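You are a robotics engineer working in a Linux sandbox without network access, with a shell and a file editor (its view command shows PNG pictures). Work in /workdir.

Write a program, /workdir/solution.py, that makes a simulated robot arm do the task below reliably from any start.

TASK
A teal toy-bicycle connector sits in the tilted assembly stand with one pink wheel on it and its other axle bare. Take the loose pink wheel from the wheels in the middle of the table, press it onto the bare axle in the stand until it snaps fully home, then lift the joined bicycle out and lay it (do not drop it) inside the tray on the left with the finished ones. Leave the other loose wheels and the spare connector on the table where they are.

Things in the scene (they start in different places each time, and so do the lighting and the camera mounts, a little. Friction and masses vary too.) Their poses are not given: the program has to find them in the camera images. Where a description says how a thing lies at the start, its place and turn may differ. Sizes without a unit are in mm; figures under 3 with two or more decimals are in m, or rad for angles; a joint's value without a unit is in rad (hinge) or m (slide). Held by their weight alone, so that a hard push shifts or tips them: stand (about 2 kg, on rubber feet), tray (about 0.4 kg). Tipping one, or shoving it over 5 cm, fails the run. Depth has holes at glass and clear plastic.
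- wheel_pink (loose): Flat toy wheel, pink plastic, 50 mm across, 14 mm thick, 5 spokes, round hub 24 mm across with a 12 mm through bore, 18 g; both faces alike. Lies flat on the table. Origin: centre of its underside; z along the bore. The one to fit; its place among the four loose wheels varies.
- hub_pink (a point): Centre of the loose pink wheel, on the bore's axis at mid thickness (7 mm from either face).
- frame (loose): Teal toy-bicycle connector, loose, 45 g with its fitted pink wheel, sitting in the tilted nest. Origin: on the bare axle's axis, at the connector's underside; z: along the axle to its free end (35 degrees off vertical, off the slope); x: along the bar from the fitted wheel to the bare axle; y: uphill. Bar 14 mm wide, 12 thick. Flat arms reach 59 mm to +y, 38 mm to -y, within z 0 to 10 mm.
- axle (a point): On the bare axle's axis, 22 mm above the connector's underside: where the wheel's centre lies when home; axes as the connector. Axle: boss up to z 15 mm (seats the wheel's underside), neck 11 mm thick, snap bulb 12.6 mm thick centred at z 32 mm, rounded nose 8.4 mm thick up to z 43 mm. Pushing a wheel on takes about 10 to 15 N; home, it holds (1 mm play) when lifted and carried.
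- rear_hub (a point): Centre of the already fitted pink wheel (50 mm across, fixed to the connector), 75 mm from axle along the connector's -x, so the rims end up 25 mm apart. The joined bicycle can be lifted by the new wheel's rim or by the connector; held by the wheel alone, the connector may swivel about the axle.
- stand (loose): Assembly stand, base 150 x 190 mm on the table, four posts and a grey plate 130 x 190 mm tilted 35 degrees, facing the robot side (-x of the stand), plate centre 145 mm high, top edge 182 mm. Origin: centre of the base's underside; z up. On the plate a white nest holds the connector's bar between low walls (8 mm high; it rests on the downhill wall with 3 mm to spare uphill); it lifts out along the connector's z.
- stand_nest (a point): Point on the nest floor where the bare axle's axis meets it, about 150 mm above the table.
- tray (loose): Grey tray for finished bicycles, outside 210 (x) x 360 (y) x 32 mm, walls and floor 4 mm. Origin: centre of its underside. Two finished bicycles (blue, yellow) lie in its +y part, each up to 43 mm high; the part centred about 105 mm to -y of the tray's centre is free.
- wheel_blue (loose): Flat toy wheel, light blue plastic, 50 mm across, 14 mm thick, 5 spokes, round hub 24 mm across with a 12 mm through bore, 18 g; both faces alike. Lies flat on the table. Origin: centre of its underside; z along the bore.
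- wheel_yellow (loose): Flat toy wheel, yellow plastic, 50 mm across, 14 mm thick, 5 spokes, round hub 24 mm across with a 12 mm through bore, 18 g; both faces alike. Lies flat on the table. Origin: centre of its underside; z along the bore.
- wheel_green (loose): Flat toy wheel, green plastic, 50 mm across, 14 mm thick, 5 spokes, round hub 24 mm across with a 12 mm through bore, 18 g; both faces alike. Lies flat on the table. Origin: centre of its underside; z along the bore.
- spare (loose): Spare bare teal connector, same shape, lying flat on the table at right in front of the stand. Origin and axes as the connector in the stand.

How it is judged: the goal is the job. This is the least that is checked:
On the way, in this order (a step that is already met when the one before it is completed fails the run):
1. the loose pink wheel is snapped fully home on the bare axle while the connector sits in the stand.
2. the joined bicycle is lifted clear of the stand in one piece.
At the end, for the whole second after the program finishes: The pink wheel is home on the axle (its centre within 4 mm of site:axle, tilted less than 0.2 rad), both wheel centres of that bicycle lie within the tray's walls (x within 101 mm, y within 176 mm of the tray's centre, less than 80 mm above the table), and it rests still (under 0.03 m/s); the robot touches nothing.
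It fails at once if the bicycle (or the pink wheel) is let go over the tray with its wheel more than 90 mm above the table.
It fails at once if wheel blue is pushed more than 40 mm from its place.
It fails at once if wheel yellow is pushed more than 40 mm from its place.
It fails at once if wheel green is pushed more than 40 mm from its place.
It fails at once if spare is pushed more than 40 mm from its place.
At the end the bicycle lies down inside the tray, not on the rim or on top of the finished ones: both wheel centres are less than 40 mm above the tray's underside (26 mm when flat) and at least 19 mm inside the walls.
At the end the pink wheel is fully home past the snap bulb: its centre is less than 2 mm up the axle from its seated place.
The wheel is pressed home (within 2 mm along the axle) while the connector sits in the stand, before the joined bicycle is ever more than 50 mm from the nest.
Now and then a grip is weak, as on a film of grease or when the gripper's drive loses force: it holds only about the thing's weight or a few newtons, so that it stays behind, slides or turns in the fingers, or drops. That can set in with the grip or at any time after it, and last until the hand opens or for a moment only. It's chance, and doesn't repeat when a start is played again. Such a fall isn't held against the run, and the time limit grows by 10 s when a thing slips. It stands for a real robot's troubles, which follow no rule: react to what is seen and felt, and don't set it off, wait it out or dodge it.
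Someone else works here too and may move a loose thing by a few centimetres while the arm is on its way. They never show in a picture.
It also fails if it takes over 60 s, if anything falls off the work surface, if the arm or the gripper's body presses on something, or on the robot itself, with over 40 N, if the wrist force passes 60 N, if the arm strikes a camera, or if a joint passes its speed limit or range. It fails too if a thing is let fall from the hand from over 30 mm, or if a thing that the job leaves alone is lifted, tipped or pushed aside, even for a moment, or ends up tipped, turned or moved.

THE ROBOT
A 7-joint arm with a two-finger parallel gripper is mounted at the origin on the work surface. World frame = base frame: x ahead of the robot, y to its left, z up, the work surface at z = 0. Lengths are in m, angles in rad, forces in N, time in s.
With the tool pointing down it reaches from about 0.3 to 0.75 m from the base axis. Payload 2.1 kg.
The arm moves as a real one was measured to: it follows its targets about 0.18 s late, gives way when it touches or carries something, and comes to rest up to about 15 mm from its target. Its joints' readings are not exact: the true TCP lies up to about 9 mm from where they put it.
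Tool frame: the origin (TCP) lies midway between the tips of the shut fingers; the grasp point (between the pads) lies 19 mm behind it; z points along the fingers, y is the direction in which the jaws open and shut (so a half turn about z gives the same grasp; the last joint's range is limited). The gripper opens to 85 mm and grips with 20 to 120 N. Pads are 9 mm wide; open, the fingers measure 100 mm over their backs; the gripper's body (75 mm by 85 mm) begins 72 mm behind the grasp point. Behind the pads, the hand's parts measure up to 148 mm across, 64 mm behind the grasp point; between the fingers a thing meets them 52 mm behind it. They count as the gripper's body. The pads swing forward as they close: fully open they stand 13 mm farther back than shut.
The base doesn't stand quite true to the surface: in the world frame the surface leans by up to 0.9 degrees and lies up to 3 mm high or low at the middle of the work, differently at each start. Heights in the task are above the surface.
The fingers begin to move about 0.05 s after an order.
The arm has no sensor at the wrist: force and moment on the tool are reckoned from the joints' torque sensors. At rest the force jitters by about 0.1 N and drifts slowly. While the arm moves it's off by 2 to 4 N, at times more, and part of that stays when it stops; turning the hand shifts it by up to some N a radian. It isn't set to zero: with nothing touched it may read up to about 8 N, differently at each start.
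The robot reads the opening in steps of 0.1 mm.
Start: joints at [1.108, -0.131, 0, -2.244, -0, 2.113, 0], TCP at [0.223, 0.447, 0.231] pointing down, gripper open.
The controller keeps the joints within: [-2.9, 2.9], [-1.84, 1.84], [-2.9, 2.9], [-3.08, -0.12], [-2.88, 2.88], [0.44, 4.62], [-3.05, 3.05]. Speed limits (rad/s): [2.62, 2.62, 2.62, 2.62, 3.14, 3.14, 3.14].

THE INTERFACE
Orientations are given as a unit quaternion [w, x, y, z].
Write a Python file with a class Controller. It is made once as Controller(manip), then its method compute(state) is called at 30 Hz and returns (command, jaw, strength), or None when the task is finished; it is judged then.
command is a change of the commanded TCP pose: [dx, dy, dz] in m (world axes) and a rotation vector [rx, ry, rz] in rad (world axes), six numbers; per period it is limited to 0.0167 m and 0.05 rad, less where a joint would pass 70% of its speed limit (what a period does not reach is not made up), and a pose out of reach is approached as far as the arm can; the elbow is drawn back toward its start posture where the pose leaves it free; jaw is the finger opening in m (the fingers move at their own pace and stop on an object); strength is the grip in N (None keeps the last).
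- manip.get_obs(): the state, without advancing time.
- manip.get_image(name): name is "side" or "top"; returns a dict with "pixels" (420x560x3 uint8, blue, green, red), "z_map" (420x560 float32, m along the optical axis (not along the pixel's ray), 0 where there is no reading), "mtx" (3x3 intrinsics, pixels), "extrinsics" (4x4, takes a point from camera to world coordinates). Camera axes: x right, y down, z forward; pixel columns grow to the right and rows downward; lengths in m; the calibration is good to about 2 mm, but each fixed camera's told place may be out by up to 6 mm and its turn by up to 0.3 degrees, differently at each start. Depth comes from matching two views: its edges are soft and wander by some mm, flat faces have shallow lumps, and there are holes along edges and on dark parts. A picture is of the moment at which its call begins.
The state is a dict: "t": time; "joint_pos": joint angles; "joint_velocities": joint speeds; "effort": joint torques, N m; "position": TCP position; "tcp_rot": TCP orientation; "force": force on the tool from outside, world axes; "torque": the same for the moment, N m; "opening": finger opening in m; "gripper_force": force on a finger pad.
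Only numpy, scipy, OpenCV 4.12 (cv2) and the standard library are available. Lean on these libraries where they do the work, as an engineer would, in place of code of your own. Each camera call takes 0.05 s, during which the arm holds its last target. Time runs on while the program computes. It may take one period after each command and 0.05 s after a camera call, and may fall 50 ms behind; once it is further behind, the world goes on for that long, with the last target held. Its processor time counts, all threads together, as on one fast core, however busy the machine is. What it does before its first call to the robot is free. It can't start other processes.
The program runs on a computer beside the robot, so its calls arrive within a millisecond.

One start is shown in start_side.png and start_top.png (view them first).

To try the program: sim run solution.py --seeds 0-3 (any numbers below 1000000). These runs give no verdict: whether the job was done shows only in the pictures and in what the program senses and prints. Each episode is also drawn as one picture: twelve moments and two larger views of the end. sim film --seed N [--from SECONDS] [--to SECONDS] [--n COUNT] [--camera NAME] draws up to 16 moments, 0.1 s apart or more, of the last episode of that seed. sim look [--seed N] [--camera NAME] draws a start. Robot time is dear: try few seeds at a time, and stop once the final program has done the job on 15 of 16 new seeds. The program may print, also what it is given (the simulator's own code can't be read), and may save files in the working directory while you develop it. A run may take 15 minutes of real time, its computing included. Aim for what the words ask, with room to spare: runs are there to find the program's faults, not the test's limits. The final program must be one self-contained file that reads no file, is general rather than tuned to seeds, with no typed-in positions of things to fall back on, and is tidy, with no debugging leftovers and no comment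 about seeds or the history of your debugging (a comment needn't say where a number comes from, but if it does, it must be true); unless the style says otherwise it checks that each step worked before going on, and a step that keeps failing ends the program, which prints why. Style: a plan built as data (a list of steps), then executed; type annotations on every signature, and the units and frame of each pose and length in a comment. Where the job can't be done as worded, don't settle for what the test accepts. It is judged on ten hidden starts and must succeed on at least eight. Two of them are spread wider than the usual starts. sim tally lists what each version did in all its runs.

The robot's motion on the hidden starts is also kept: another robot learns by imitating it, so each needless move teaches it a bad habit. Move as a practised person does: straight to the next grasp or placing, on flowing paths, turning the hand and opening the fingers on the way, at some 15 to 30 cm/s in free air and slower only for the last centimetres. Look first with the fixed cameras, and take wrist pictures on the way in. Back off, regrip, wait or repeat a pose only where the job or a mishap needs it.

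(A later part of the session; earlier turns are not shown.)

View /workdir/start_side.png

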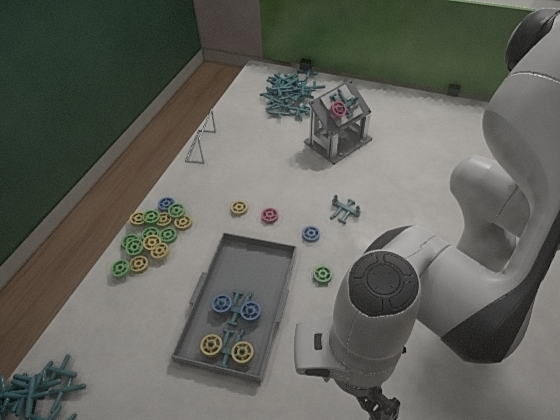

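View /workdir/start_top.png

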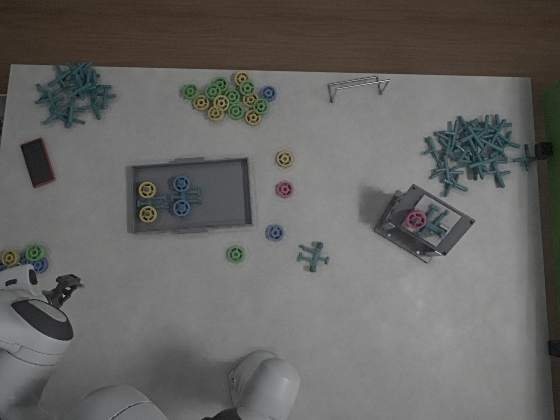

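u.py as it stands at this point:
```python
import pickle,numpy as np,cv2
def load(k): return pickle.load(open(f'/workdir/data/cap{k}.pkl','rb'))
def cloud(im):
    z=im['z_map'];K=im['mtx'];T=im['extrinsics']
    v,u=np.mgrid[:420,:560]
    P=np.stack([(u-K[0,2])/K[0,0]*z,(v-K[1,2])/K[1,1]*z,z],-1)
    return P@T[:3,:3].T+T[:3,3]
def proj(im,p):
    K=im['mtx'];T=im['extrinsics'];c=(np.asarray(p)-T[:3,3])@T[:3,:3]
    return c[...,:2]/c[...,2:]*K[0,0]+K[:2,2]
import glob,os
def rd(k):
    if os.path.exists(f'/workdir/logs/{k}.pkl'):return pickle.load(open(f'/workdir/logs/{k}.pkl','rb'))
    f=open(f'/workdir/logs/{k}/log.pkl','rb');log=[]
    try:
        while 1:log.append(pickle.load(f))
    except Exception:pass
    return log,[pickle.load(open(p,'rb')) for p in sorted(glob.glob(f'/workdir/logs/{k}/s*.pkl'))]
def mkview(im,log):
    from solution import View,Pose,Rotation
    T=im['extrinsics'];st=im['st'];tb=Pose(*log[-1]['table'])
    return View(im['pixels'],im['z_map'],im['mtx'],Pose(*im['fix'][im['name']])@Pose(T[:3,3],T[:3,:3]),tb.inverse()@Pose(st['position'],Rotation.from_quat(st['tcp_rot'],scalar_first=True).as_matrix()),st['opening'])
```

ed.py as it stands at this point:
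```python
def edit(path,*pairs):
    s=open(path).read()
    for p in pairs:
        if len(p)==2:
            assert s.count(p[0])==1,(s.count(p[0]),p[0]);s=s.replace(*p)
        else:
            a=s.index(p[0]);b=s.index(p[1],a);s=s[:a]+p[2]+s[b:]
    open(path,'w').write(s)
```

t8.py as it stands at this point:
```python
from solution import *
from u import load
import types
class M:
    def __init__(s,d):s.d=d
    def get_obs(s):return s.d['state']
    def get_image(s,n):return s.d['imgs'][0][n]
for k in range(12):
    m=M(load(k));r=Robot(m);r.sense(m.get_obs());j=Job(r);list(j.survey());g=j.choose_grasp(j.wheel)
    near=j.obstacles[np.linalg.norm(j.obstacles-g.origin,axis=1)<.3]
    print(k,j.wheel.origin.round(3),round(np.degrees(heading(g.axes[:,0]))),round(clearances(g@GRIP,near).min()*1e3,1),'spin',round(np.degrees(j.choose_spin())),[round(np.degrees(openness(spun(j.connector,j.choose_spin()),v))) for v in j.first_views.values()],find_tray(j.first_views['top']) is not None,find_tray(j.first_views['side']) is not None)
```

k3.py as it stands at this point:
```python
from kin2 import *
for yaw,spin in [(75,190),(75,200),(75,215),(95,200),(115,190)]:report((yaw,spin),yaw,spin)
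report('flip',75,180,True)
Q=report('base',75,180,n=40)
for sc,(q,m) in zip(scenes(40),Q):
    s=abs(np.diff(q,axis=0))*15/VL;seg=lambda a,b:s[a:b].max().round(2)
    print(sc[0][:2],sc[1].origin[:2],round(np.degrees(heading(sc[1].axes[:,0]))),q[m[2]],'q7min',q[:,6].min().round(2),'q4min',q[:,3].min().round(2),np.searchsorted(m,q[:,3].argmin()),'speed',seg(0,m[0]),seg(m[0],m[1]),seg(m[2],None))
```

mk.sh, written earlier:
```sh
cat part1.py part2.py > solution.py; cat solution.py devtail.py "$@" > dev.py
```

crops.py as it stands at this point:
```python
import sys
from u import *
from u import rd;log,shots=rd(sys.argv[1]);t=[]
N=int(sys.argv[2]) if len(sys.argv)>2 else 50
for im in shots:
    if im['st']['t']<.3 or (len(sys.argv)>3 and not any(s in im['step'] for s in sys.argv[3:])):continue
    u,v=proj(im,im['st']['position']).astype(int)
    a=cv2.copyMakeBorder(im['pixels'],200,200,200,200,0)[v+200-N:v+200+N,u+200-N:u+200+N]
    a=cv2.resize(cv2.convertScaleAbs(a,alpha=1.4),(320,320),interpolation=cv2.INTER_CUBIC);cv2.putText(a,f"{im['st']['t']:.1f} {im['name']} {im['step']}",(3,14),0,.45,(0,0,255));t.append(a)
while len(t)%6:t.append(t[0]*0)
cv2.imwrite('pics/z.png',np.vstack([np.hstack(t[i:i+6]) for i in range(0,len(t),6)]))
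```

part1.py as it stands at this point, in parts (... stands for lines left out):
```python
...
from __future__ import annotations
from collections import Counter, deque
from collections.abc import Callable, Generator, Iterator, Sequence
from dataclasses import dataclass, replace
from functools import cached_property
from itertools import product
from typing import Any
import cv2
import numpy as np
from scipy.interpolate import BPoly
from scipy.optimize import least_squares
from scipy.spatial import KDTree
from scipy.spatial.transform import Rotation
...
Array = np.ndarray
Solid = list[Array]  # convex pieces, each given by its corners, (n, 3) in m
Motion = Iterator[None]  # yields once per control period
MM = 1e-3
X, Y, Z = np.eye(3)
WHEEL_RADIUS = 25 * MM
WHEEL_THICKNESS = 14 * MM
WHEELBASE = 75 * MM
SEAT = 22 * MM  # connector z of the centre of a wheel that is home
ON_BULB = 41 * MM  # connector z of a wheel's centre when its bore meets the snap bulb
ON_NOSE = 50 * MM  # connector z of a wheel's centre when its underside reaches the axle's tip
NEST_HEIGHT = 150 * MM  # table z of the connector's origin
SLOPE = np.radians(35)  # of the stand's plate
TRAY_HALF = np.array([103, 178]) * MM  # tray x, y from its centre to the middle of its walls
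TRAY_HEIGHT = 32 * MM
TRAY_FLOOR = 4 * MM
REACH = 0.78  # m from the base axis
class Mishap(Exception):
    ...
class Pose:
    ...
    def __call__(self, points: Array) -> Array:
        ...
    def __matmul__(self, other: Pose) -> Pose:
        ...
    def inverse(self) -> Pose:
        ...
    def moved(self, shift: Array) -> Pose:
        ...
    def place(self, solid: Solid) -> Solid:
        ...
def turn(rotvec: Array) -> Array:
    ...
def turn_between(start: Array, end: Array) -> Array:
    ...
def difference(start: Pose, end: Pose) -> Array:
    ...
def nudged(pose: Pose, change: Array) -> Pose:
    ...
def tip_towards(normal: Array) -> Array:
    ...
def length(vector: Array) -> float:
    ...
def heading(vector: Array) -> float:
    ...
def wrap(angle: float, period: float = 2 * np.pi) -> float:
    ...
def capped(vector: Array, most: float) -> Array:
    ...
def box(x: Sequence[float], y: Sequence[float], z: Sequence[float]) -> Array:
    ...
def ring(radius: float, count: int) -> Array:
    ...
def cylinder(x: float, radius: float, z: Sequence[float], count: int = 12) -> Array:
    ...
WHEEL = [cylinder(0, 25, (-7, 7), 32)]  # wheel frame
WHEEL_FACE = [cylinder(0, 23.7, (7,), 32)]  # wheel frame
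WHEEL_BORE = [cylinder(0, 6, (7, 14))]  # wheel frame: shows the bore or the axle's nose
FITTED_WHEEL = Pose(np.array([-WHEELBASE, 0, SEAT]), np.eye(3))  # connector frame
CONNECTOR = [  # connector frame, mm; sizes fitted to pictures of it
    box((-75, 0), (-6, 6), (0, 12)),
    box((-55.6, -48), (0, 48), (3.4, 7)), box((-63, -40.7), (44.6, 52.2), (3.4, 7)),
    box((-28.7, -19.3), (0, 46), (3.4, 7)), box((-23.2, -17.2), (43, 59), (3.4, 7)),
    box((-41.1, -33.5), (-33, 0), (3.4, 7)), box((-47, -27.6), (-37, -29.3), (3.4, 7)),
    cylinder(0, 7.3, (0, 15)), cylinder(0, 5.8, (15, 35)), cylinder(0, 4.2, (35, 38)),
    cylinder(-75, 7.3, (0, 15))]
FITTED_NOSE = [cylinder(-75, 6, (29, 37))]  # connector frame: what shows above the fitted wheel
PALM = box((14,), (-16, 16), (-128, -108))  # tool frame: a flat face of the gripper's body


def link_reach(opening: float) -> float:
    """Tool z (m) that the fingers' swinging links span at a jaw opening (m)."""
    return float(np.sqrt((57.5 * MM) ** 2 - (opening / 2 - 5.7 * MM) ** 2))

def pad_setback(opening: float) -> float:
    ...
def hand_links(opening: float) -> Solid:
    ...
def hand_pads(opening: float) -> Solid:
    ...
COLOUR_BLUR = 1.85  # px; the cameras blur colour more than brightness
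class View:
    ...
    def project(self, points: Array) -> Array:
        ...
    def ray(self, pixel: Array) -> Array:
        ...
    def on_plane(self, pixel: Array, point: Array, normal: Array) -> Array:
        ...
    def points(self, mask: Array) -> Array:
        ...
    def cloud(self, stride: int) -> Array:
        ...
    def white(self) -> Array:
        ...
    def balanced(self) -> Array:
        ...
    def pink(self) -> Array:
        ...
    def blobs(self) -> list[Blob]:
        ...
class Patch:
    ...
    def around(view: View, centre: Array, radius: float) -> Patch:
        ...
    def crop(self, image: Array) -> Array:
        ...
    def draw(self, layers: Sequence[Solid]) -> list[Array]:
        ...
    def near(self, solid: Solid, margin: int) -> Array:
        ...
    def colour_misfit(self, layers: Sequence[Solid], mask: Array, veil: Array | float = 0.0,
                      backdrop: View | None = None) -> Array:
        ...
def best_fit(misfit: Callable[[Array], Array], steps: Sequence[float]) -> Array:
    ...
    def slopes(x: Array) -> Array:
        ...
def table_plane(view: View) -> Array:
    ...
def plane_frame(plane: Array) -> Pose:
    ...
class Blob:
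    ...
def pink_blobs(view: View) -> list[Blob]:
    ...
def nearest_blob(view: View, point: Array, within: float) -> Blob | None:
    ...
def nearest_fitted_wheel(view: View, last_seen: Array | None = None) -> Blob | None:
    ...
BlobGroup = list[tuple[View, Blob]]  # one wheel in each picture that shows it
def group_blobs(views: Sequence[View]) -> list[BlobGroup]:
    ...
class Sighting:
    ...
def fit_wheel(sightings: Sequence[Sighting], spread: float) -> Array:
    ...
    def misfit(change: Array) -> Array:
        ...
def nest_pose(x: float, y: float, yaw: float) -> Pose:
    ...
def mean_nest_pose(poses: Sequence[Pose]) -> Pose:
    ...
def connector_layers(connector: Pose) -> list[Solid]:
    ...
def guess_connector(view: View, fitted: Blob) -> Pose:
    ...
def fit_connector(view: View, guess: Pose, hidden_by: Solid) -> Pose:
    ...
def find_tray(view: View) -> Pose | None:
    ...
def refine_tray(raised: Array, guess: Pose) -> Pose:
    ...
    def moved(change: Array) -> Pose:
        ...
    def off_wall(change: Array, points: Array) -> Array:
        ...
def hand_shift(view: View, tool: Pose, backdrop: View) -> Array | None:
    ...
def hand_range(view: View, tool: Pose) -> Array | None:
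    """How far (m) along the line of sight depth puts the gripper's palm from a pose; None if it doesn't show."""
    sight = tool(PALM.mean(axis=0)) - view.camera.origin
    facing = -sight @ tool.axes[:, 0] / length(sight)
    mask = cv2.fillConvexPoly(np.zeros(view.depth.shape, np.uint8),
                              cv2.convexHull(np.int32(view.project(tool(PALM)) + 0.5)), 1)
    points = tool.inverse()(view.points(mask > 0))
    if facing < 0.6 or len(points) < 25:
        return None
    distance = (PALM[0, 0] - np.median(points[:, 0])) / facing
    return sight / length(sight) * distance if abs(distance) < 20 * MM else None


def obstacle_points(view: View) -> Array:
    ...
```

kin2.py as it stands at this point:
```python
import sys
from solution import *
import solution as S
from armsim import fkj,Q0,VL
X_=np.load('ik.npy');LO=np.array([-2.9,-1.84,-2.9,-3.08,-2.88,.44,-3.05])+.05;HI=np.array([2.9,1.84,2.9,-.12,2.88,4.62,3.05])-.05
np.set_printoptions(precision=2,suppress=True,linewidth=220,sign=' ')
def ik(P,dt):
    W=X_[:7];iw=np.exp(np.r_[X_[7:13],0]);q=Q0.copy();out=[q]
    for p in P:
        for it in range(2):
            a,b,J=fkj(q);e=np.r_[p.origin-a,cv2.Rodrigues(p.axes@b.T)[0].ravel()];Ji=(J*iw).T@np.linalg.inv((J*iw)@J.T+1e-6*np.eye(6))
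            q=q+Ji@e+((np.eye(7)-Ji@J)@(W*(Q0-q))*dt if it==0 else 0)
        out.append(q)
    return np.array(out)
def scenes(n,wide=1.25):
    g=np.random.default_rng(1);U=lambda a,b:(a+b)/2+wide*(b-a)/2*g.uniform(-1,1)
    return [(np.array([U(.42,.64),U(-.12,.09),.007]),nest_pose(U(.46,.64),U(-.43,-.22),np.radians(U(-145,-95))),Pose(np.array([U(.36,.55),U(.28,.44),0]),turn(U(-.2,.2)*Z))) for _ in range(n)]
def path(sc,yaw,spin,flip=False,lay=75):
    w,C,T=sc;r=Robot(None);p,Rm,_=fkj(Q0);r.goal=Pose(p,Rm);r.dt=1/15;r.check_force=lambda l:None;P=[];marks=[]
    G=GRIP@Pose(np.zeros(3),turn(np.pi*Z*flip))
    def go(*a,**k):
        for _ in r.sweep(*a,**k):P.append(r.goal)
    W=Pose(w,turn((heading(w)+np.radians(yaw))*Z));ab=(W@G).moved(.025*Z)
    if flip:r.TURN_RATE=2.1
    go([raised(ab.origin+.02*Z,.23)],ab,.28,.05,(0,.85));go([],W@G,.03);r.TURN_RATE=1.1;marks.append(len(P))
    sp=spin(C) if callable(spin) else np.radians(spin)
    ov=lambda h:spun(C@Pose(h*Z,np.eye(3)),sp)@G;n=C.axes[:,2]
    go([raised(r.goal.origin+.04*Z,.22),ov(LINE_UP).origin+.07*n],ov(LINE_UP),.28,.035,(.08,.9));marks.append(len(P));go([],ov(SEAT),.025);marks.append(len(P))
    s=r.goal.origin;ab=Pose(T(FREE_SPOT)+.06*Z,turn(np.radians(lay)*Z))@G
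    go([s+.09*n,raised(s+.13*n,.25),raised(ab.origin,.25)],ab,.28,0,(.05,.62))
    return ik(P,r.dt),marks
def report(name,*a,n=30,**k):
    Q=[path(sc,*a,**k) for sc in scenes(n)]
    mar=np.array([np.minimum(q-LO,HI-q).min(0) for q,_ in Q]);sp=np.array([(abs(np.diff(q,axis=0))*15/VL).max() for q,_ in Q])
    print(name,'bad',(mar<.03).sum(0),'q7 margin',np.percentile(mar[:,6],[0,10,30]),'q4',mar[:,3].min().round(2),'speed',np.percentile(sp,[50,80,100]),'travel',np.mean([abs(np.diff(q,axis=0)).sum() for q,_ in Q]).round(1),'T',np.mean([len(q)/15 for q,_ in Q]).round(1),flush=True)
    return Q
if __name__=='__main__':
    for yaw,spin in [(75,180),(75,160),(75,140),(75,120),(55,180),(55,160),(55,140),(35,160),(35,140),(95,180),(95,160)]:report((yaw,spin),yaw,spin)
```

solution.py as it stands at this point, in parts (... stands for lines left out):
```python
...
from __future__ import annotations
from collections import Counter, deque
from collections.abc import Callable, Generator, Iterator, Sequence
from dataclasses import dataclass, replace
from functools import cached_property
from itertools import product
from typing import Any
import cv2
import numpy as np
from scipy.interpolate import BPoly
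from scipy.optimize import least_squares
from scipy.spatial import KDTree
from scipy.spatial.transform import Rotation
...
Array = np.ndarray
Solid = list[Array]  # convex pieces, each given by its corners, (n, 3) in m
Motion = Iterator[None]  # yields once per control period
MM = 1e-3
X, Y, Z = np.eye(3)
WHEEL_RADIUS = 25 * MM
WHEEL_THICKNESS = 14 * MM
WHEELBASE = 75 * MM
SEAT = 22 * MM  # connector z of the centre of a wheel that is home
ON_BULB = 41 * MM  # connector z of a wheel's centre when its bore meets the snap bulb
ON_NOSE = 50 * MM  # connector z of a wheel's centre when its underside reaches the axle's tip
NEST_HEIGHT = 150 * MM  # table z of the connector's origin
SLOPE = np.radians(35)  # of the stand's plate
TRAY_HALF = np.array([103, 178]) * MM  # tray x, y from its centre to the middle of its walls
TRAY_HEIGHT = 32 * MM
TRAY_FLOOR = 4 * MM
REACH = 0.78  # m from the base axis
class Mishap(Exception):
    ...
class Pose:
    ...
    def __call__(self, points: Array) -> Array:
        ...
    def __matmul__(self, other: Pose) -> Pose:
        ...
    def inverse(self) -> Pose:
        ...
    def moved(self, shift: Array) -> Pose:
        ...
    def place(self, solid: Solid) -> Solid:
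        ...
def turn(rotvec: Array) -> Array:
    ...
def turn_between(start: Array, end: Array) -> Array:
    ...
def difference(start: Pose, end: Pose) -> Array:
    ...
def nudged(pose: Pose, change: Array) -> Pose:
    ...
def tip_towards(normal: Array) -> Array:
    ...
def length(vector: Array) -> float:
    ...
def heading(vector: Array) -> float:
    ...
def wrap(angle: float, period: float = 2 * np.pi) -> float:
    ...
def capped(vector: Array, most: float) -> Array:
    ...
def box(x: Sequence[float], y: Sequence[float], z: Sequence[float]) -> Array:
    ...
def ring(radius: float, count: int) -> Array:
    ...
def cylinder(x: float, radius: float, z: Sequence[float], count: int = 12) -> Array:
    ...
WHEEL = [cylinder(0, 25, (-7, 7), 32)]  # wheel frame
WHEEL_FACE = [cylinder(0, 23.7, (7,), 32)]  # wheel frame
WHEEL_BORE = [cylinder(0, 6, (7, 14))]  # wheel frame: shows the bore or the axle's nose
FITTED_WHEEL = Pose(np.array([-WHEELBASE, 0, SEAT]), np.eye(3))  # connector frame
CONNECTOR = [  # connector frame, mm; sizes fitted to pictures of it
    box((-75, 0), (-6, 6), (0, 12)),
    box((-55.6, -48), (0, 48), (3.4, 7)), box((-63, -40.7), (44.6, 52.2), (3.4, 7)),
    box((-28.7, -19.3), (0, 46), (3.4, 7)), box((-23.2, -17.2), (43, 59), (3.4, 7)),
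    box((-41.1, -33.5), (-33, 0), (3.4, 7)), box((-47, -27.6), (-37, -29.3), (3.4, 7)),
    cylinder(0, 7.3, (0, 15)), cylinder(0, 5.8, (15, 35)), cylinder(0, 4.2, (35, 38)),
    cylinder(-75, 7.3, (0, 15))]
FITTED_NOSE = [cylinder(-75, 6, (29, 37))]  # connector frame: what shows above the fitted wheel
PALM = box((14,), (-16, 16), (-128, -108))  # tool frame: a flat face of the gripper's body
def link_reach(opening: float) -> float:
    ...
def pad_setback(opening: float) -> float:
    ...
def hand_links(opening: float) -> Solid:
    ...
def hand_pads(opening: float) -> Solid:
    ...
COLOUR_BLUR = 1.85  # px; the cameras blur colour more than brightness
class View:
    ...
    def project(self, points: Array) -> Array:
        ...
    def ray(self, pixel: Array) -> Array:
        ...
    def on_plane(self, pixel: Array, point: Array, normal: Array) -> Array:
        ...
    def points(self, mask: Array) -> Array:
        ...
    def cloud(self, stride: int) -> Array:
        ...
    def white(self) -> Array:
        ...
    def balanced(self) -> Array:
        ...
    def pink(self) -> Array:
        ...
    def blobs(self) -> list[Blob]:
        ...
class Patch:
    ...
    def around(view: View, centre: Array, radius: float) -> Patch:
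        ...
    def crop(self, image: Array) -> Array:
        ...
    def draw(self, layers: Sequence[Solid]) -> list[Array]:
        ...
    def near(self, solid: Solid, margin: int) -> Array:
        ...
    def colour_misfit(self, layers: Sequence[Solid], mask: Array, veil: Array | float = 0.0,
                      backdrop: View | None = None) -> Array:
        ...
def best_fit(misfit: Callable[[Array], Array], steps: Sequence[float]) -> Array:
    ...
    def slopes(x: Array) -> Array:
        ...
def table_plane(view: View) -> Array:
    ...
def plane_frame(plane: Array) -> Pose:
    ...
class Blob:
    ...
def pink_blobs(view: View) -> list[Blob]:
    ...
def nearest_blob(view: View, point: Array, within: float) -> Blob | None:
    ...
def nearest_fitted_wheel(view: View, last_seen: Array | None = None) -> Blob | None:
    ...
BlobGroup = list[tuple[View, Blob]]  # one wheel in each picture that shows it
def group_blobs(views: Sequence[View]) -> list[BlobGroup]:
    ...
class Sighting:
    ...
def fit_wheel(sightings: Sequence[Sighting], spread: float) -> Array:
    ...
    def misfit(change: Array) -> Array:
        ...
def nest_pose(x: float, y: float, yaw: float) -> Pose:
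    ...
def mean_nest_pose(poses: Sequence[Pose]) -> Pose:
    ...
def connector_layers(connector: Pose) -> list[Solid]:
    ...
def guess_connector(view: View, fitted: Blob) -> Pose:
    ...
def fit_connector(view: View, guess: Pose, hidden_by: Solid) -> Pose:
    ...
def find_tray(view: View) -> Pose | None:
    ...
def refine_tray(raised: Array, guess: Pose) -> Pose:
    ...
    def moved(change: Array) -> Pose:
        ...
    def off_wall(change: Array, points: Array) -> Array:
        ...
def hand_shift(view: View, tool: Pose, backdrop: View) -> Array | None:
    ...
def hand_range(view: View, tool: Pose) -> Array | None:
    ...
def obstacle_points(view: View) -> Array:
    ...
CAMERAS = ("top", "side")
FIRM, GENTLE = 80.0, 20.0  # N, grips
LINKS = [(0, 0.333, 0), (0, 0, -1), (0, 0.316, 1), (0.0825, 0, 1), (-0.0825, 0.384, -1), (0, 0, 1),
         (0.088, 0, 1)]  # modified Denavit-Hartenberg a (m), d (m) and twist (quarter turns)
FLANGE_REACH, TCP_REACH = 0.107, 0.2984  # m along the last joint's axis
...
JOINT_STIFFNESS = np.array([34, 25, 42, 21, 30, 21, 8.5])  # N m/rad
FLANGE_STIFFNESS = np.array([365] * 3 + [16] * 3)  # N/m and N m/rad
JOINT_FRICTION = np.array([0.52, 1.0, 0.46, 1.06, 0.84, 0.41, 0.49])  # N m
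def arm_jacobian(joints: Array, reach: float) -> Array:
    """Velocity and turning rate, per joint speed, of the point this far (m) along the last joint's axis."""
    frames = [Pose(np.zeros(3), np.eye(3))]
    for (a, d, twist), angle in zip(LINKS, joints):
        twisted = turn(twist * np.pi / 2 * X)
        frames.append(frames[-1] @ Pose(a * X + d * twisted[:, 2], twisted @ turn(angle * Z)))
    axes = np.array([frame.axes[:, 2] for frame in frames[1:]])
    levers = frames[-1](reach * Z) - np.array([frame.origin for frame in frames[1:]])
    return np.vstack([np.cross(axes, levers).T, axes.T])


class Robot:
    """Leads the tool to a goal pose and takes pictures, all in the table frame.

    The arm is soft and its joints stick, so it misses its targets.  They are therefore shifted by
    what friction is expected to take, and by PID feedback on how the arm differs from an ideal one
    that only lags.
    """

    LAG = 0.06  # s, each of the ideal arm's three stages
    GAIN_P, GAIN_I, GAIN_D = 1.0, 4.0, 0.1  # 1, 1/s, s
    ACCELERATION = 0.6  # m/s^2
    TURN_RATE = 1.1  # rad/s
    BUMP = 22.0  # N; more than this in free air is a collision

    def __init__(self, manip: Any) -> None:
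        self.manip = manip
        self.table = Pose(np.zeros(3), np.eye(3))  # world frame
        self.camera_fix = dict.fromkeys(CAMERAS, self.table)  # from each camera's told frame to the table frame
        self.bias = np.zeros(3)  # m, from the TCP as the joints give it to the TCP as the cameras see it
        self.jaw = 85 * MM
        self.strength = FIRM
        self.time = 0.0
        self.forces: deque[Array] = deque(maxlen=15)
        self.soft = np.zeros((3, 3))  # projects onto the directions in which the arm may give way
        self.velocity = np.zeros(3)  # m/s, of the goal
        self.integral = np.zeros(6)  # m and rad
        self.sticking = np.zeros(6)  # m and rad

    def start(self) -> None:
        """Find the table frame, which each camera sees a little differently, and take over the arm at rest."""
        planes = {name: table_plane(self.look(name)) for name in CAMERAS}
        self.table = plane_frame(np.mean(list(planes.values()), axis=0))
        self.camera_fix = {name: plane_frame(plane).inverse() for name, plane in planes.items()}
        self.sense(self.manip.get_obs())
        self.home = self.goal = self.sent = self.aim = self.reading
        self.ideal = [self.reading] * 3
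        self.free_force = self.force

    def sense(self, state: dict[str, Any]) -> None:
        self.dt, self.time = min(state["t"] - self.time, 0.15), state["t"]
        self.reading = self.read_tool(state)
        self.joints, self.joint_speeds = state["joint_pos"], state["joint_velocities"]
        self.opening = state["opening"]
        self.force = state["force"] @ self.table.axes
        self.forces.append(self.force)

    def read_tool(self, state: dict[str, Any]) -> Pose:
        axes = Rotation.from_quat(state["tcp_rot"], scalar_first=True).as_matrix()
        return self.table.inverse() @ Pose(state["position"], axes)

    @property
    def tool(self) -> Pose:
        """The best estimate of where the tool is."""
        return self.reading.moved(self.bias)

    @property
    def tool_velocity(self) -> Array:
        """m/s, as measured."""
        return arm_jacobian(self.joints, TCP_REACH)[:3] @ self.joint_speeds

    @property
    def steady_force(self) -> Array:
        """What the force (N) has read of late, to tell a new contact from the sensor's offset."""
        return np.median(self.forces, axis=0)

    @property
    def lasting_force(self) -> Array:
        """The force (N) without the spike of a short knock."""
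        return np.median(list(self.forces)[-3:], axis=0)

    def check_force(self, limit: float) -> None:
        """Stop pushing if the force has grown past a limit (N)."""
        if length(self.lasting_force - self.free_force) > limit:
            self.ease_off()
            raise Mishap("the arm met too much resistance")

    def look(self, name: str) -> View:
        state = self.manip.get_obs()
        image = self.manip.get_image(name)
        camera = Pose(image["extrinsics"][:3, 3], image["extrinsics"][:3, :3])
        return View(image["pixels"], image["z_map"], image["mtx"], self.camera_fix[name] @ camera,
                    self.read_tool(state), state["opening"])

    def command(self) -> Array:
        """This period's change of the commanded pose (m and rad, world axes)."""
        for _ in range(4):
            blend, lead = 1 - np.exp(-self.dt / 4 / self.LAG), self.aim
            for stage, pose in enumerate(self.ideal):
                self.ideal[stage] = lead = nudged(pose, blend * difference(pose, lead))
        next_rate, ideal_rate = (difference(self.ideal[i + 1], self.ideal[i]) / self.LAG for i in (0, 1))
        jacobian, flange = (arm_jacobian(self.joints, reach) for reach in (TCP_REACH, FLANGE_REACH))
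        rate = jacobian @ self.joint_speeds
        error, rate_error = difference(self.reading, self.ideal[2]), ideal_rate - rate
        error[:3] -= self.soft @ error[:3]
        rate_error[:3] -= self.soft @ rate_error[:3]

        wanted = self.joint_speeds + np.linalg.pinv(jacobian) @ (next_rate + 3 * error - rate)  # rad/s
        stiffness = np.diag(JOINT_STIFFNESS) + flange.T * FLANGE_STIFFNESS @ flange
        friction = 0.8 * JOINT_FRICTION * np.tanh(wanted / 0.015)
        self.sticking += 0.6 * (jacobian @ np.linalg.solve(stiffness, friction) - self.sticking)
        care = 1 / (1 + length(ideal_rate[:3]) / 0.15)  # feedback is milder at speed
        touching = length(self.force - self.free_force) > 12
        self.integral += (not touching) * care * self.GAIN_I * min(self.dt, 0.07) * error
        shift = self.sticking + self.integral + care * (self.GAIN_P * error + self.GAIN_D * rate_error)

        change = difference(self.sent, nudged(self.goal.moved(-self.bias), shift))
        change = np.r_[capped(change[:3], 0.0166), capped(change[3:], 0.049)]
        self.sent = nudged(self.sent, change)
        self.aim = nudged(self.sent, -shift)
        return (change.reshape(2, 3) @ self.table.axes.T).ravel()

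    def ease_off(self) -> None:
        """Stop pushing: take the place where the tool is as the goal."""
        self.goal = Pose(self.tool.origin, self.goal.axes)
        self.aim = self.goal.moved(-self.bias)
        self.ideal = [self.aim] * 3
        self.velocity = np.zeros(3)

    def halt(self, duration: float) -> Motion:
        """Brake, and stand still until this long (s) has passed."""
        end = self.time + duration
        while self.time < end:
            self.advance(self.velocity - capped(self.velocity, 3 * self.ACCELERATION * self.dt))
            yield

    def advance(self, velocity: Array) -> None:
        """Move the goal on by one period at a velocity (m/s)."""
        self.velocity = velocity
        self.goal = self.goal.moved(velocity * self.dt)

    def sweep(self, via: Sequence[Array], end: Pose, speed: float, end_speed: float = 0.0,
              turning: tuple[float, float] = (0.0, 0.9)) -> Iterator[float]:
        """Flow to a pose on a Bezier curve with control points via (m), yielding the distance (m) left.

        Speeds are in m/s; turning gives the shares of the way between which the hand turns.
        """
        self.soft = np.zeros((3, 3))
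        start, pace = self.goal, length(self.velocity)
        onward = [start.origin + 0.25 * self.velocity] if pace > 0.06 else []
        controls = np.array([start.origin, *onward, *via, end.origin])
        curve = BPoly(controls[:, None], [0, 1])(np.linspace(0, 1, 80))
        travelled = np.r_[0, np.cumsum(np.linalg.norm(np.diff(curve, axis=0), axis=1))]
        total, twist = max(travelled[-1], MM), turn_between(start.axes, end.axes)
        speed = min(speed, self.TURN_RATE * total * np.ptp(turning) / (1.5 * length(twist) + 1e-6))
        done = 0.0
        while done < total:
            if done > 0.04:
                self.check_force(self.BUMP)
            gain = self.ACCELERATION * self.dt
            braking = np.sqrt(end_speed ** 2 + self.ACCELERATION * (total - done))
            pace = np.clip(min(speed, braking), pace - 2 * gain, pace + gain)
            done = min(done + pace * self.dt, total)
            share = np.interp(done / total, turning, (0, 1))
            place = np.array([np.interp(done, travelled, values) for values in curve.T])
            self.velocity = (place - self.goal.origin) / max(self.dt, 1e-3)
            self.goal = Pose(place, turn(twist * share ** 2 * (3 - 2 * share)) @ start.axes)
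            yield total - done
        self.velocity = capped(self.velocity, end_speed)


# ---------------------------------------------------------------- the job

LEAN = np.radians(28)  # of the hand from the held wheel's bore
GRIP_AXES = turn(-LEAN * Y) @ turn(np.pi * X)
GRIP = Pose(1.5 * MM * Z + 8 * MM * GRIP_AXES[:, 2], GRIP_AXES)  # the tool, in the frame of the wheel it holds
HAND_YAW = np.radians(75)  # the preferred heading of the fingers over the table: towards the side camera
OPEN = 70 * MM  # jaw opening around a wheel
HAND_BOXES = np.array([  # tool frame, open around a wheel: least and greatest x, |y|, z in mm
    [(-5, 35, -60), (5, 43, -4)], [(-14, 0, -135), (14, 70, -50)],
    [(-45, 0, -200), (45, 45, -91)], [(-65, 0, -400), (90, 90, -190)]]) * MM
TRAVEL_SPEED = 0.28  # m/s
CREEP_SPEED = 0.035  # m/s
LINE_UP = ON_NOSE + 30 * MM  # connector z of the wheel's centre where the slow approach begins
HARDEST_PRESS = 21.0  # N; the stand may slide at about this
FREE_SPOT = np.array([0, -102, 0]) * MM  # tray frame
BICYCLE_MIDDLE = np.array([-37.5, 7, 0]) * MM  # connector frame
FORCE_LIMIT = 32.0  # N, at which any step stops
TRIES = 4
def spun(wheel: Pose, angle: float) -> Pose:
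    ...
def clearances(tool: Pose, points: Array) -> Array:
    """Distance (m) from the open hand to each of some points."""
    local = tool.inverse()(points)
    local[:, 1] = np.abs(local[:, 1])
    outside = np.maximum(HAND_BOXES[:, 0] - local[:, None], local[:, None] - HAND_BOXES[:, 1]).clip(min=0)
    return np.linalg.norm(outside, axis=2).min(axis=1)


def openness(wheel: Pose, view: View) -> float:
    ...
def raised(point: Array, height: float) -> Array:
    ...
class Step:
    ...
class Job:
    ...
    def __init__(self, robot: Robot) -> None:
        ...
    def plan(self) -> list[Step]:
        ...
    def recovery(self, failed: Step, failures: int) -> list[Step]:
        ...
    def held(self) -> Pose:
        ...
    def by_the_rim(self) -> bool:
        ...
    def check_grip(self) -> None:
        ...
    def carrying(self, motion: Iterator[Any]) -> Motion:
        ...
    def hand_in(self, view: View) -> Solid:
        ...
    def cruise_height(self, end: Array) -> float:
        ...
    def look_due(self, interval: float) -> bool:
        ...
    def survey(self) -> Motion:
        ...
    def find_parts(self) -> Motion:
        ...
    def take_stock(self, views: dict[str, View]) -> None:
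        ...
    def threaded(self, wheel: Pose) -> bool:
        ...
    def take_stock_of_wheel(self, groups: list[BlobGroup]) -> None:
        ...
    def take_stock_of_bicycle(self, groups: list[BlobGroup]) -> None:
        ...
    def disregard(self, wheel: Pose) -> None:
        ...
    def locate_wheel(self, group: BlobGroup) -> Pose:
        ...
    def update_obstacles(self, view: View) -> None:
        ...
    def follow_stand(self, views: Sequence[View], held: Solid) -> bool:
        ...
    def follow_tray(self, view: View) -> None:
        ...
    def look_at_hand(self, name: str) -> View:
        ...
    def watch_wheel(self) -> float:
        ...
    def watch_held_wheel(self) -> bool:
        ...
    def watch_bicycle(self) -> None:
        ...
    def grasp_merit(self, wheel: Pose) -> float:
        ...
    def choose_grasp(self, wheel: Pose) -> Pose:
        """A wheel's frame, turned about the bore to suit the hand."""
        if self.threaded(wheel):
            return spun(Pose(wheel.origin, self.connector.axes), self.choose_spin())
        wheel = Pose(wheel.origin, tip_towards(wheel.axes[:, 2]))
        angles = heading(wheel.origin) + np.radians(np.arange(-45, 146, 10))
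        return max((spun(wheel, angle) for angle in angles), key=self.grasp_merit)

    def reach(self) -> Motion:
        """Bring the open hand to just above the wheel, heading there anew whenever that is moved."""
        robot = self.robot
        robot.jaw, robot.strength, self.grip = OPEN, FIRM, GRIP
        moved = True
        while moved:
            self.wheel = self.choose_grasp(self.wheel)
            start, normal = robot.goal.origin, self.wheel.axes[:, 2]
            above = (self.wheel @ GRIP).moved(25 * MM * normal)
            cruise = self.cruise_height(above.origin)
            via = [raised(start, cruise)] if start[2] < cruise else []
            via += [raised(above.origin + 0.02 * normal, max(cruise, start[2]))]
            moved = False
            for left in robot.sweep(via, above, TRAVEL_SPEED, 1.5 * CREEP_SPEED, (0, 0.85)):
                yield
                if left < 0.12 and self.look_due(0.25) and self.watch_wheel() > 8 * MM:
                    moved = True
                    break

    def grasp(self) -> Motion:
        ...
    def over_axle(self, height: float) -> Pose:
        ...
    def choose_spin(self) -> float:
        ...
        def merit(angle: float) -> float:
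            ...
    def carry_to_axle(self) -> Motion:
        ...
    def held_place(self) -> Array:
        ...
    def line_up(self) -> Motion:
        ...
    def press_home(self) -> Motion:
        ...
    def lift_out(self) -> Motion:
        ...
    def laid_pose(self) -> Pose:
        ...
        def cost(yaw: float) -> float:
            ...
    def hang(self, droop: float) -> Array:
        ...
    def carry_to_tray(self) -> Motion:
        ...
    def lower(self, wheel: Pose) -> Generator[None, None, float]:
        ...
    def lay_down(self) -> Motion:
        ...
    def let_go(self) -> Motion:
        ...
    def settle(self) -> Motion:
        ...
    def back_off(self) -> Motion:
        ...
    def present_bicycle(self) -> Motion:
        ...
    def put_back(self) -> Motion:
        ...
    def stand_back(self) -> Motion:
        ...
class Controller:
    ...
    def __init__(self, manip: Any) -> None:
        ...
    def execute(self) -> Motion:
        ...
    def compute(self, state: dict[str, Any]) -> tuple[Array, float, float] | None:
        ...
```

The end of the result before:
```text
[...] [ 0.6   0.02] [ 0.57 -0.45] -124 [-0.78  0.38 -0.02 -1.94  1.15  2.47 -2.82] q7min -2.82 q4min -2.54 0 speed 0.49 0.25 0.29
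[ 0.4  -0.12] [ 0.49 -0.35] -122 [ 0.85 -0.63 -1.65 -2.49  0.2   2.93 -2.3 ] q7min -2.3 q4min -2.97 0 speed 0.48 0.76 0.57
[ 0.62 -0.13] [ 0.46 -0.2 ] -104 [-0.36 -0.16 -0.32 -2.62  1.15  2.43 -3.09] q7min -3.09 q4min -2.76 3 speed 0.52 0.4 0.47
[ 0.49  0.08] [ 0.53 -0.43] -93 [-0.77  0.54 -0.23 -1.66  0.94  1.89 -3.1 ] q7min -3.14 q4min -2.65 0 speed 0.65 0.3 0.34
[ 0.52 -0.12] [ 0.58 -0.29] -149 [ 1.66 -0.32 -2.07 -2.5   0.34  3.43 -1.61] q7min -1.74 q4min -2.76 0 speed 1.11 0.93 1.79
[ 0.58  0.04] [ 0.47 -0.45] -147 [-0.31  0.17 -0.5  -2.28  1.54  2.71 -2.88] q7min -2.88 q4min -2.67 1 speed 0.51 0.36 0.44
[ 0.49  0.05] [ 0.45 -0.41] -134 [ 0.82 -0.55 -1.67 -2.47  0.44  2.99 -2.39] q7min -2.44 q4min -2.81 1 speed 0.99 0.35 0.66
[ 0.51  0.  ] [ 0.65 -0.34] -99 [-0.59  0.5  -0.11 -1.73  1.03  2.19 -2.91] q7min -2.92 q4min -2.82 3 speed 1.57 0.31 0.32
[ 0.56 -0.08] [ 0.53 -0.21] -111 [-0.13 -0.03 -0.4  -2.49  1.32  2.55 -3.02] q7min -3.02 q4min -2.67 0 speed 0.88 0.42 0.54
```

```bash
cd /workdir && export OPENBLAS_NUM_THREADS=1 && cat > t16.py <<'E'
from u import *
from solution import *
P=[]
for k in range(4,15):
    log,shots=rd(k)
    for im in shots[4:]:
        if not any(s in im['step'] for s in('lift','line','find')):continue
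        v=mkview(im,log);ok=cv2.morphologyEx(v.depth,cv2.MORPH_GRADIENT,np.ones((3,3)))<.012
        p=v.tool.moved(im['bias']).inverse()(v.points(ok));p=p[(np.hypot(p[:,0],p[:,1])<.13)&(p[:,2]<-.06)&(p[:,2]>-.36)];P.append(p)
P=np.vstack(P)*1e3;T=[]
def pic(a,b,lab,off=0):
    H=np.histogram2d(b+off,a,(np.arange(-150,151,1),)*2)[0];im=cv2.applyColorMap(np.uint8(np.clip(np.log1p(H)*80,0,255)),cv2.COLORMAP_BONE)
    for g in range(0,300,50):im[g,::3]=im[::3,g]=(0,0,255)
    cv2.putText(im,lab,(3,14),0,.45,(0,255,255));return im
T=[pic(P[:,0],P[:,2],'x,z+200',200),pic(P[:,1],P[:,2],'y,z+200',200)]
for a,b in((-190,-150),(-215,-190),(-240,-215),(-265,-240),(-290,-265),(-330,-290)):
    s=P[(P[:,2]>a)&(P[:,2]<b)];T.append(pic(s[:,0],s[:,1],f'x,y z {a}..{b}'))
cv2.imwrite('pics/z.png',np.vstack([np.hstack(T[:4]),np.hstack(T[4:])]))
E
python3 t16.py
```

View /workdir/pics/z.png

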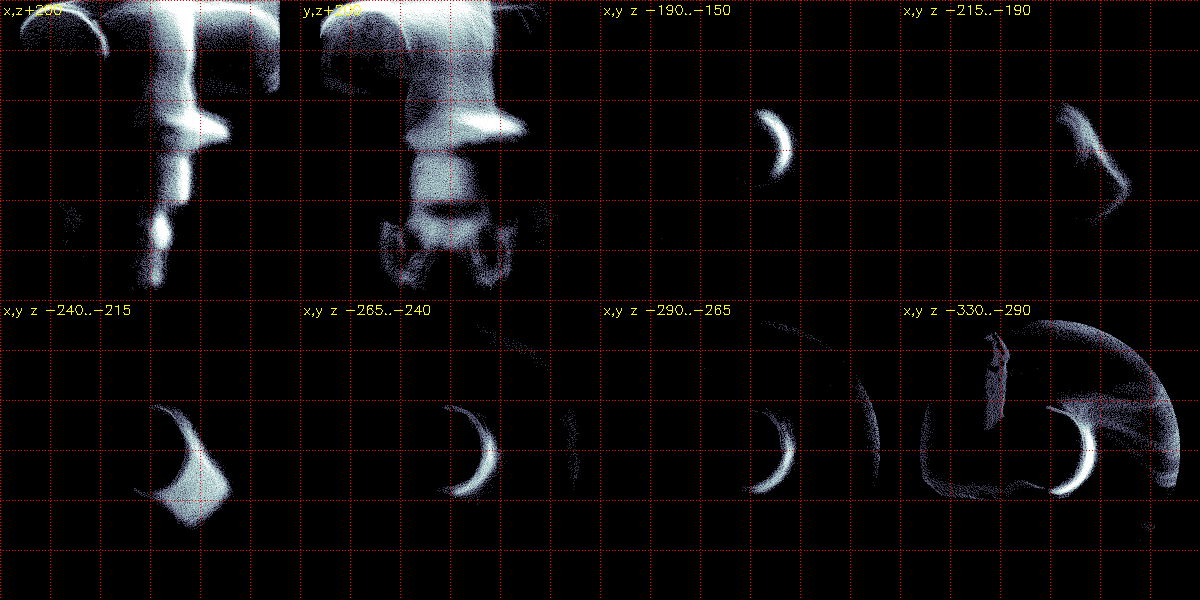

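```bash
cd /workdir && export OPENBLAS_NUM_THREADS=1 && cp part1.py part1_a.py && cp part2.py part2_a.py && python3 - <<'E'
from ed import edit
edit('part1.py',("PALM = box((14,)","PALM = box((-14,)"),
("facing = -sight @ tool.axes[:, 0]","facing = sight @ tool.axes[:, 0]"),
("distance = (PALM[0, 0] - np.median(points[:, 0])) / facing","distance = (np.median(points[:, 0]) - PALM[0, 0]) / facing"))
edit('part2.py',
("GRIP_AXES = turn(-LEAN * Y) @ turn(np.pi * X)\n","GRIP_AXES = turn((np.pi - LEAN) * Y)  # of the two half turns, the one that keeps the last joint mid-range\n"),
("HAND_YAW = np.radians(75)","HAND_YAW = np.radians(80)"),
("HAND_BOXES = np.array(","TRAVEL_SPEED",'''HAND_BOXES = np.array([  # tool frame, mm: opposite corners of the open fingers, links, body, wrist and its handle
    [(-5, 35, -60), (5, 43, -4)], [(-5, -43, -60), (5, -35, -4)], [(-14, -70, -135), (14, 70, -50)],
    [(-45, -45, -400), (45, 45, -91)], [(0, 0, -245), (82, 80, -203)], [(-90, -90, -400), (90, 90, -250)]]) * MM
'''),
("    local[:, 1] = np.abs(local[:, 1])\n",""),
("np.radians(np.arange(-45, 146, 10))","np.radians(np.r_[-130:-29:20, 30:131:10])  # at 0 the last joint is at its end"),
("    TURN_RATE = 1.1","    TURN_RATE = 1.3"),
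("    def sweep(",'''    def twist_to(self, end: Pose) -> Array:
        """The goal's turn (rad) to a pose, the way round that leaves the last joint nearer its middle."""
        twist = turn_between(self.goal.axes, end.axes)
        last_joint = self.joints[6] + heading(end.origin) - heading(self.goal.origin) - twist[2]
        return twist * (1 - 2 * np.pi / length(twist)) if abs(last_joint) > np.pi and length(twist) > 1 else twist

    def sweep('''),
("        total, twist = max(","        done = 0.0",'''        total, twist = max(travelled[-1], MM), self.twist_to(end)
        marks = np.linspace(0, total, 60)
        turned = np.cumsum(np.interp(marks / total, np.interp((0, 0.2, 0.8, 1), (0, 1), turning), (0, 1, 1, 0)))
        speed = min(speed, self.TURN_RATE * turned[-1] * marks[1] / (length(twist) + 1e-6))
'''),
("            share = np.interp(done / total, turning, (0, 1))\n",""),
("turn(twist * share ** 2 * (3 - 2 * share))","turn(twist * np.interp(done, marks, turned) / turned[-1])"),
("1.5 * CREEP_SPEED, (0, 0.85))","1.5 * CREEP_SPEED, (0, 0.92))"),
)
E
sh mk.sh; python3 t8.py; sed -i 's/r.dt=1\/15;/r.dt=1\/15;r.joints=Q0;/; s/    if flip:r.TURN_RATE=2.1//; s/r.TURN_RATE=1.1;//; s/(0,.85)/(0,.92)/; s/marks.append(len(P))$/marks.append(len(P));r.joints=ik(P,r.dt)[-1]/' kin2.py; cat > k3.py <<'E'
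from kin2 import *
for yaw,spin in [(80,180),(80,160),(80,140),(80,200),(55,180),(30,180),(110,180),(130,180),(-30,180),(-70,180),(-110,180)]:report((yaw,spin),yaw,spin)
Q=report('base',80,180,n=25)
for sc,(q,m) in zip(scenes(25),Q):
    s=abs(np.diff(q,axis=0))*15/VL;seg=lambda a,b:(s[a:b].max().round(2).item(),s[a:b].max(0).argmax().item()+1)
    print(sc[0][:2],sc[1].origin[:2],round(np.degrees(heading(sc[1].axes[:,0]))),q[m[0]],q[m[2]],'q4min',q[:,3].min().round(2),seg(0,m[0]),seg(m[0],m[1]),seg(m[2],None),np.array(m)/15)
E
python3 k3.py
```

```text
0 [0.429 0.034 0.007] 85 30.3 spin 160 [40, 46] True True
1 [ 0.484 -0.001  0.007] 80 17.8 spin 180 [45, 73] True False
2 [ 0.481 -0.127  0.007] 65 32.3 spin 170 [40, 59] True True
3 [0.435 0.044 0.007] 86 32.0 spin 180 [53, 80] True True
4 [0.645 0.061 0.007] 85 19.4 spin 150 [40, 49] True True
5 [0.524 0.039 0.007] 84 12.2 spin 180 [43, 68] True False
6 [ 0.543 -0.114  0.007] 58 26.4 spin 180 [43, 66] True True
7 [ 0.512 -0.109  0.007] 68 19.7 spin 180 [40, 62] True True
8 [0.422 0.04  0.007] 85 38.1 spin 180 [39, 66] True True
9 [ 0.469 -0.08   0.007] 60 31.1 spin 180 [40, 61] True True
10 [0.492 0.089 0.007] 90 29.7 spin 180 [47, 75] True True
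11 [0.443 0.068 0.007] 89 52.6 spin 170 [37, 45] True True
(80, 180) bad [ 0  0  0  0  0  0  0] q7 margin [ 0.5   1.35  1.49] q4 0.04 speed [ 0.4   0.7   1.24] travel 17.8 T 11.9
(80, 160) bad [ 0  3  0  2  1  3  0] q7 margin [ 0.66  1.35  1.5 ] q4 -0.01 speed [ 0.48  1.08  3.61] travel 19.1 T 11.9
(80, 140) bad [ 0  2  0  1  8  2  0] q7 margin [ 1.27  1.4   1.52] q4 0.01 speed [ 0.68  1.96  6.43] travel 21.3 T 12.0
(80, 200) bad [ 0  0  0  0  0  0  0] q7 margin [ 1.29  1.35  1.49] q4 0.13 speed [ 0.36  0.43  0.71] travel 16.6 T 11.9
(55, 180) bad [ 0  0  0  2  0  0  0] q7 margin [ 0.4   1.35  1.48] q4 0.02 speed [ 0.44  0.84  1.92] travel 19.4 T 12.2
(30, 180) bad [ 0  0  0  5  0  0  0] q7 margin [ 0.21  1.21  1.27] q4 -0.05 speed [ 0.57  0.91  3.31] travel 22.5 T 12.6
(110, 180) bad [ 0  0  0  0  0  0  0] q7 margin [ 0.47  1.35  1.49] q4 0.04 speed [ 0.41  0.68  1.15] travel 17.3 T 11.4
(130, 180) bad [ 0  0  0  0  0  0  0] q7 margin [ 0.46  1.35  1.49] q4 0.04 speed [ 0.43  0.66  1.13] travel 17.5 T 11.4
(-30, 180) bad [  3   4   1   2   5   4  14] q7 margin [-92.24  -2.19  -1.87] q4 -406.71 speed [    0.99     2.72  1168.1 ] travel 143.3 T 12.5
(-70, 180) bad [ 0  0  0  0  1  0  1] q7 margin [-1.49  1.23  1.44] q4 0.08 speed [ 0.38  0.63  3.01] travel 20.8 T 13.6
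(-110, 180) bad [ 0  0  0  0  0  0  0] q7 margin [ 0.31  1.35  1.49] q4 0.07 speed [ 0.38  0.63  1.39] travel 18.8 T 13.1
base bad [ 0  0  0  0  0  0  0] q7 margin [ 0.5   1.38  1.49] q4 0.04 speed [ 0.39  0.59  1.24] travel 17.8 T 11.9
[ 0.53  0.1 ] [ 0.47 -0.21] -132 [ 0.11  0.43 -0.08 -2.19  0.87  2.43  0.86] [ 0.73 -0.58 -1.19 -2.86  0.64  3.36  0.88] q4min -2.99 (0.19, 2) (0.42, 2) (0.98, 3) [ 4.    6.07  8.4 ]
[ 0.54 -0.14] [ 0.61 -0.31] -131 [-0.29  0.47 -0.12 -2.13  0.87  2.41  0.88] [-0.56  0.22  0.05 -2.18  1.42  2.78  0.33] q4min -2.52 (0.25, 2) (0.37, 2) (0.46, 7) [ 4.47  6.13  8.47]
[ 0.43 -0.04] [ 0.48 -0.39] -104 [-0.11  0.23 -0.16 -2.54  1.    2.5   0.68] [-0.8   0.25 -0.16 -2.09  1.02  2.15  0.04] q4min -2.67 (0.25, 2) (0.3, 7) (0.32, 2) [ 4.27  6.47  8.8 ]
[ 0.66  0.04] [ 0.56 -0.38] -141 [-0.01  0.68 -0.09 -1.76  0.77  2.3   1.04] [-0.56  0.2  -0.05 -2.21  1.5   2.82  0.32] q4min -2.48 (0.23, 7) (0.42, 5) (0.48, 5) [ 4.2   6.67  9.  ]
[ 0.56  0.06] [ 0.58 -0.22] -149 [ 0.03  0.48 -0.09 -2.11  0.86  2.41  0.89] [-0.09  0.12 -0.39 -2.61 -0.48  3.51  2.5 ] q4min -2.75 (0.2, 2) (0.65, 3) (1.09, 1) [ 4.07  6.    8.33]
[ 0.57  0.08] [ 0.57 -0.39] -99 [ 0.06  0.5  -0.09 -2.09  0.85  2.4   0.91] [-0.8   0.44 -0.05 -1.82  0.96  2.11  0.14] q4min -2.52 (0.2, 7) (0.24, 7) (0.31, 2) [ 4.07  6.67  9.  ]
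[ 0.43  0.07] [ 0.59 -0.25] -139 [ 0.11  0.24 -0.13 -2.52  0.99  2.51  0.69] [ 0.18  0.15 -0.51 -2.3   1.79  2.93  0.25] q4min -2.78 (0.22, 2) (0.63, 3) (1.24, 5) [ 4.    6.13  8.47]
[ 0.63  0.08] [ 0.63 -0.33] -134 [ 0.06  0.62 -0.09 -1.87  0.79  2.33  1.  ] [-0.56  0.3   0.07 -2.09  1.39  2.84  0.42] q4min -2.78 (0.22, 7) (0.39, 5) (0.37, 5) [ 4.07  6.4   8.73]
[ 0.62 -0.07] [ 0.49 -0.29] -101 [-0.18  0.61 -0.1  -1.89  0.8   2.34  0.99] [-0.73  0.08 -0.09 -2.32  1.06  2.24  0.02] q4min -2.48 (0.23, 2) (0.34, 7) (0.41, 7) [ 4.4   6.4   8.73]
[ 0.64 -0.04] [ 0.57 -0.45] -109 [-0.12  0.64 -0.09 -1.84  0.79  2.32  1.01] [-0.91  0.48  0.03 -1.77  0.96  2.22  0.24] q4min -2.34 (0.22, 2) (0.26, 7) (0.3, 2) [ 4.33  6.8   9.13]
[ 0.57 -0.08] [ 0.61 -0.4 ] -99 [-0.2   0.51 -0.1  -2.07  0.85  2.39  0.91] [-0.83  0.53  0.03 -1.68  0.91  2.13  0.22] q4min -2.8 (0.23, 2) (0.29, 7) (0.33, 4) [ 4.4   6.53  8.87]
[ 0.5  -0.06] [ 0.59 -0.41] -126 [-0.17  0.35 -0.12 -2.33  0.93  2.46  0.78] [-0.74  0.34  0.03 -2.01  1.2   2.58  0.35] q4min -2.9 (0.24, 2) (0.29, 7) (0.3, 2) [ 4.33  6.53  8.87]
[ 0.42  0.02] [ 0.52 -0.27] -110 [ 0.02  0.21 -0.15 -2.56  1.    2.51  0.66] [-0.37  0.05 -0.3  -2.38  1.24  2.43  0.11] q4min -2.75 (0.23, 2) (0.37, 2) (0.4, 7) [ 4.13  6.13  8.47]
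[ 0.62 -0.06] [ 0.56 -0.4 ] -89 [-0.15  0.59 -0.1  -1.93  0.81  2.35  0.97] [-0.88  0.54 -0.03 -1.64  0.84  1.93  0.08] q4min -2.8 (0.23, 2) (0.29, 7) (0.34, 4) [ 4.33  6.6   8.93]
[ 0.46  0.05] [ 0.59 -0.42] -128 [ 0.06  0.29 -0.12 -2.43  0.96  2.49  0.73] [-0.71  0.36 -0.01 -1.98  1.21  2.57  0.36] q4min -2.58 (0.21, 2) (0.29, 5) (0.29, 2) [ 4.07  6.67  9.  ]
[ 0.55  0.07] [ 0.6  -0.36] -123 [ 0.06  0.46 -0.09 -2.14  0.86  2.42  0.88] [-0.62  0.29 -0.03 -2.08  1.25  2.58  0.31] q4min -2.71 (0.2, 2) (0.28, 7) (0.34, 7) [ 4.07  6.47  8.8 ]
[ 0.47 -0.06] [ 0.51 -0.3 ] -91 [-0.17  0.31 -0.13 -2.41  0.96  2.48  0.74] [-0.74  0.23 -0.11 -2.11  0.94  2.08 -0.02] q4min -2.59 (0.25, 2) (0.35, 7) (0.34, 7) [ 4.33  6.27  8.6 ]
[ 0.56  0.09] [ 0.59 -0.32] -146 [ 0.09  0.48 -0.09 -2.12  0.85  2.41  0.89] [-0.28  0.21 -0.14 -2.2   1.72  2.99  0.33] q4min -2.63 (0.2, 7) (0.57, 7) (0.86, 5) [ 4.    6.33  8.67]
[ 0.53  0.06] [ 0.5  -0.25] -118 [ 0.04  0.42 -0.09 -2.22  0.89  2.44  0.84] [-0.19 -0.05 -0.42 -2.51  1.35  2.59  0.13] q4min -2.77 (0.2, 2) (0.37, 2) (0.46, 7) [ 4.07  6.13  8.47]
[ 0.47  0.08] [ 0.47 -0.26] -140 [ 0.1   0.31 -0.11 -2.39  0.94  2.48  0.76] [ 0.74 -0.54 -1.28 -2.82  0.57  3.39  0.98] q4min -2.99 (0.2, 2) (0.43, 2) (1.07, 3) [ 4.    6.13  8.47]
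[ 0.5   0.11] [ 0.58 -0.27] -119 [ 0.14  0.37 -0.09 -2.3   0.91  2.46  0.81] [-0.35  0.14 -0.21 -2.28  1.36  2.58  0.21] q4min -2.63 (0.19, 2) (0.32, 2) (0.45, 7) [ 3.93  6.2   8.53]
[ 0.45  0.11] [ 0.61 -0.36] -111 [ 0.18  0.28 -0.11 -2.45  0.96  2.49  0.73] [-0.65  0.36 -0.07 -1.95  1.12  2.36  0.25] q4min -2.63 (0.2, 2) (0.26, 2) (0.3, 2) [ 3.87  6.47  8.8 ]
[ 0.4  -0.02] [ 0.66 -0.38] -104 [-0.05  0.16 -0.18 -2.63  1.03  2.52  0.63] [-0.73  0.54  0.   -1.68  0.98  2.25  0.31] q4min -2.75 (0.26, 2) (0.3, 4) (0.3, 2) [ 4.2   6.67  9.  ]
[ 0.4  -0.07] [ 0.66 -0.39] -98 [-0.16  0.17 -0.19 -2.62  1.03  2.52  0.63] [-0.75  0.62 -0.   -1.54  0.91  2.12  0.29] q4min -2.76 (0.27, 2) (0.33, 4) (0.33, 4) [ 4.33  6.67  9.  ]
[ 0.49  0.05] [ 0.44 -0.34] -128 [ 0.05  0.34 -0.11 -2.35  0.93  2.47  0.78] [-0.16 -0.08 -0.64 -2.52  1.32  2.6   0.13] q4min -2.85 (0.21, 2) (0.37, 2) (0.52, 7) [ 4.07  6.4   8.73]
```

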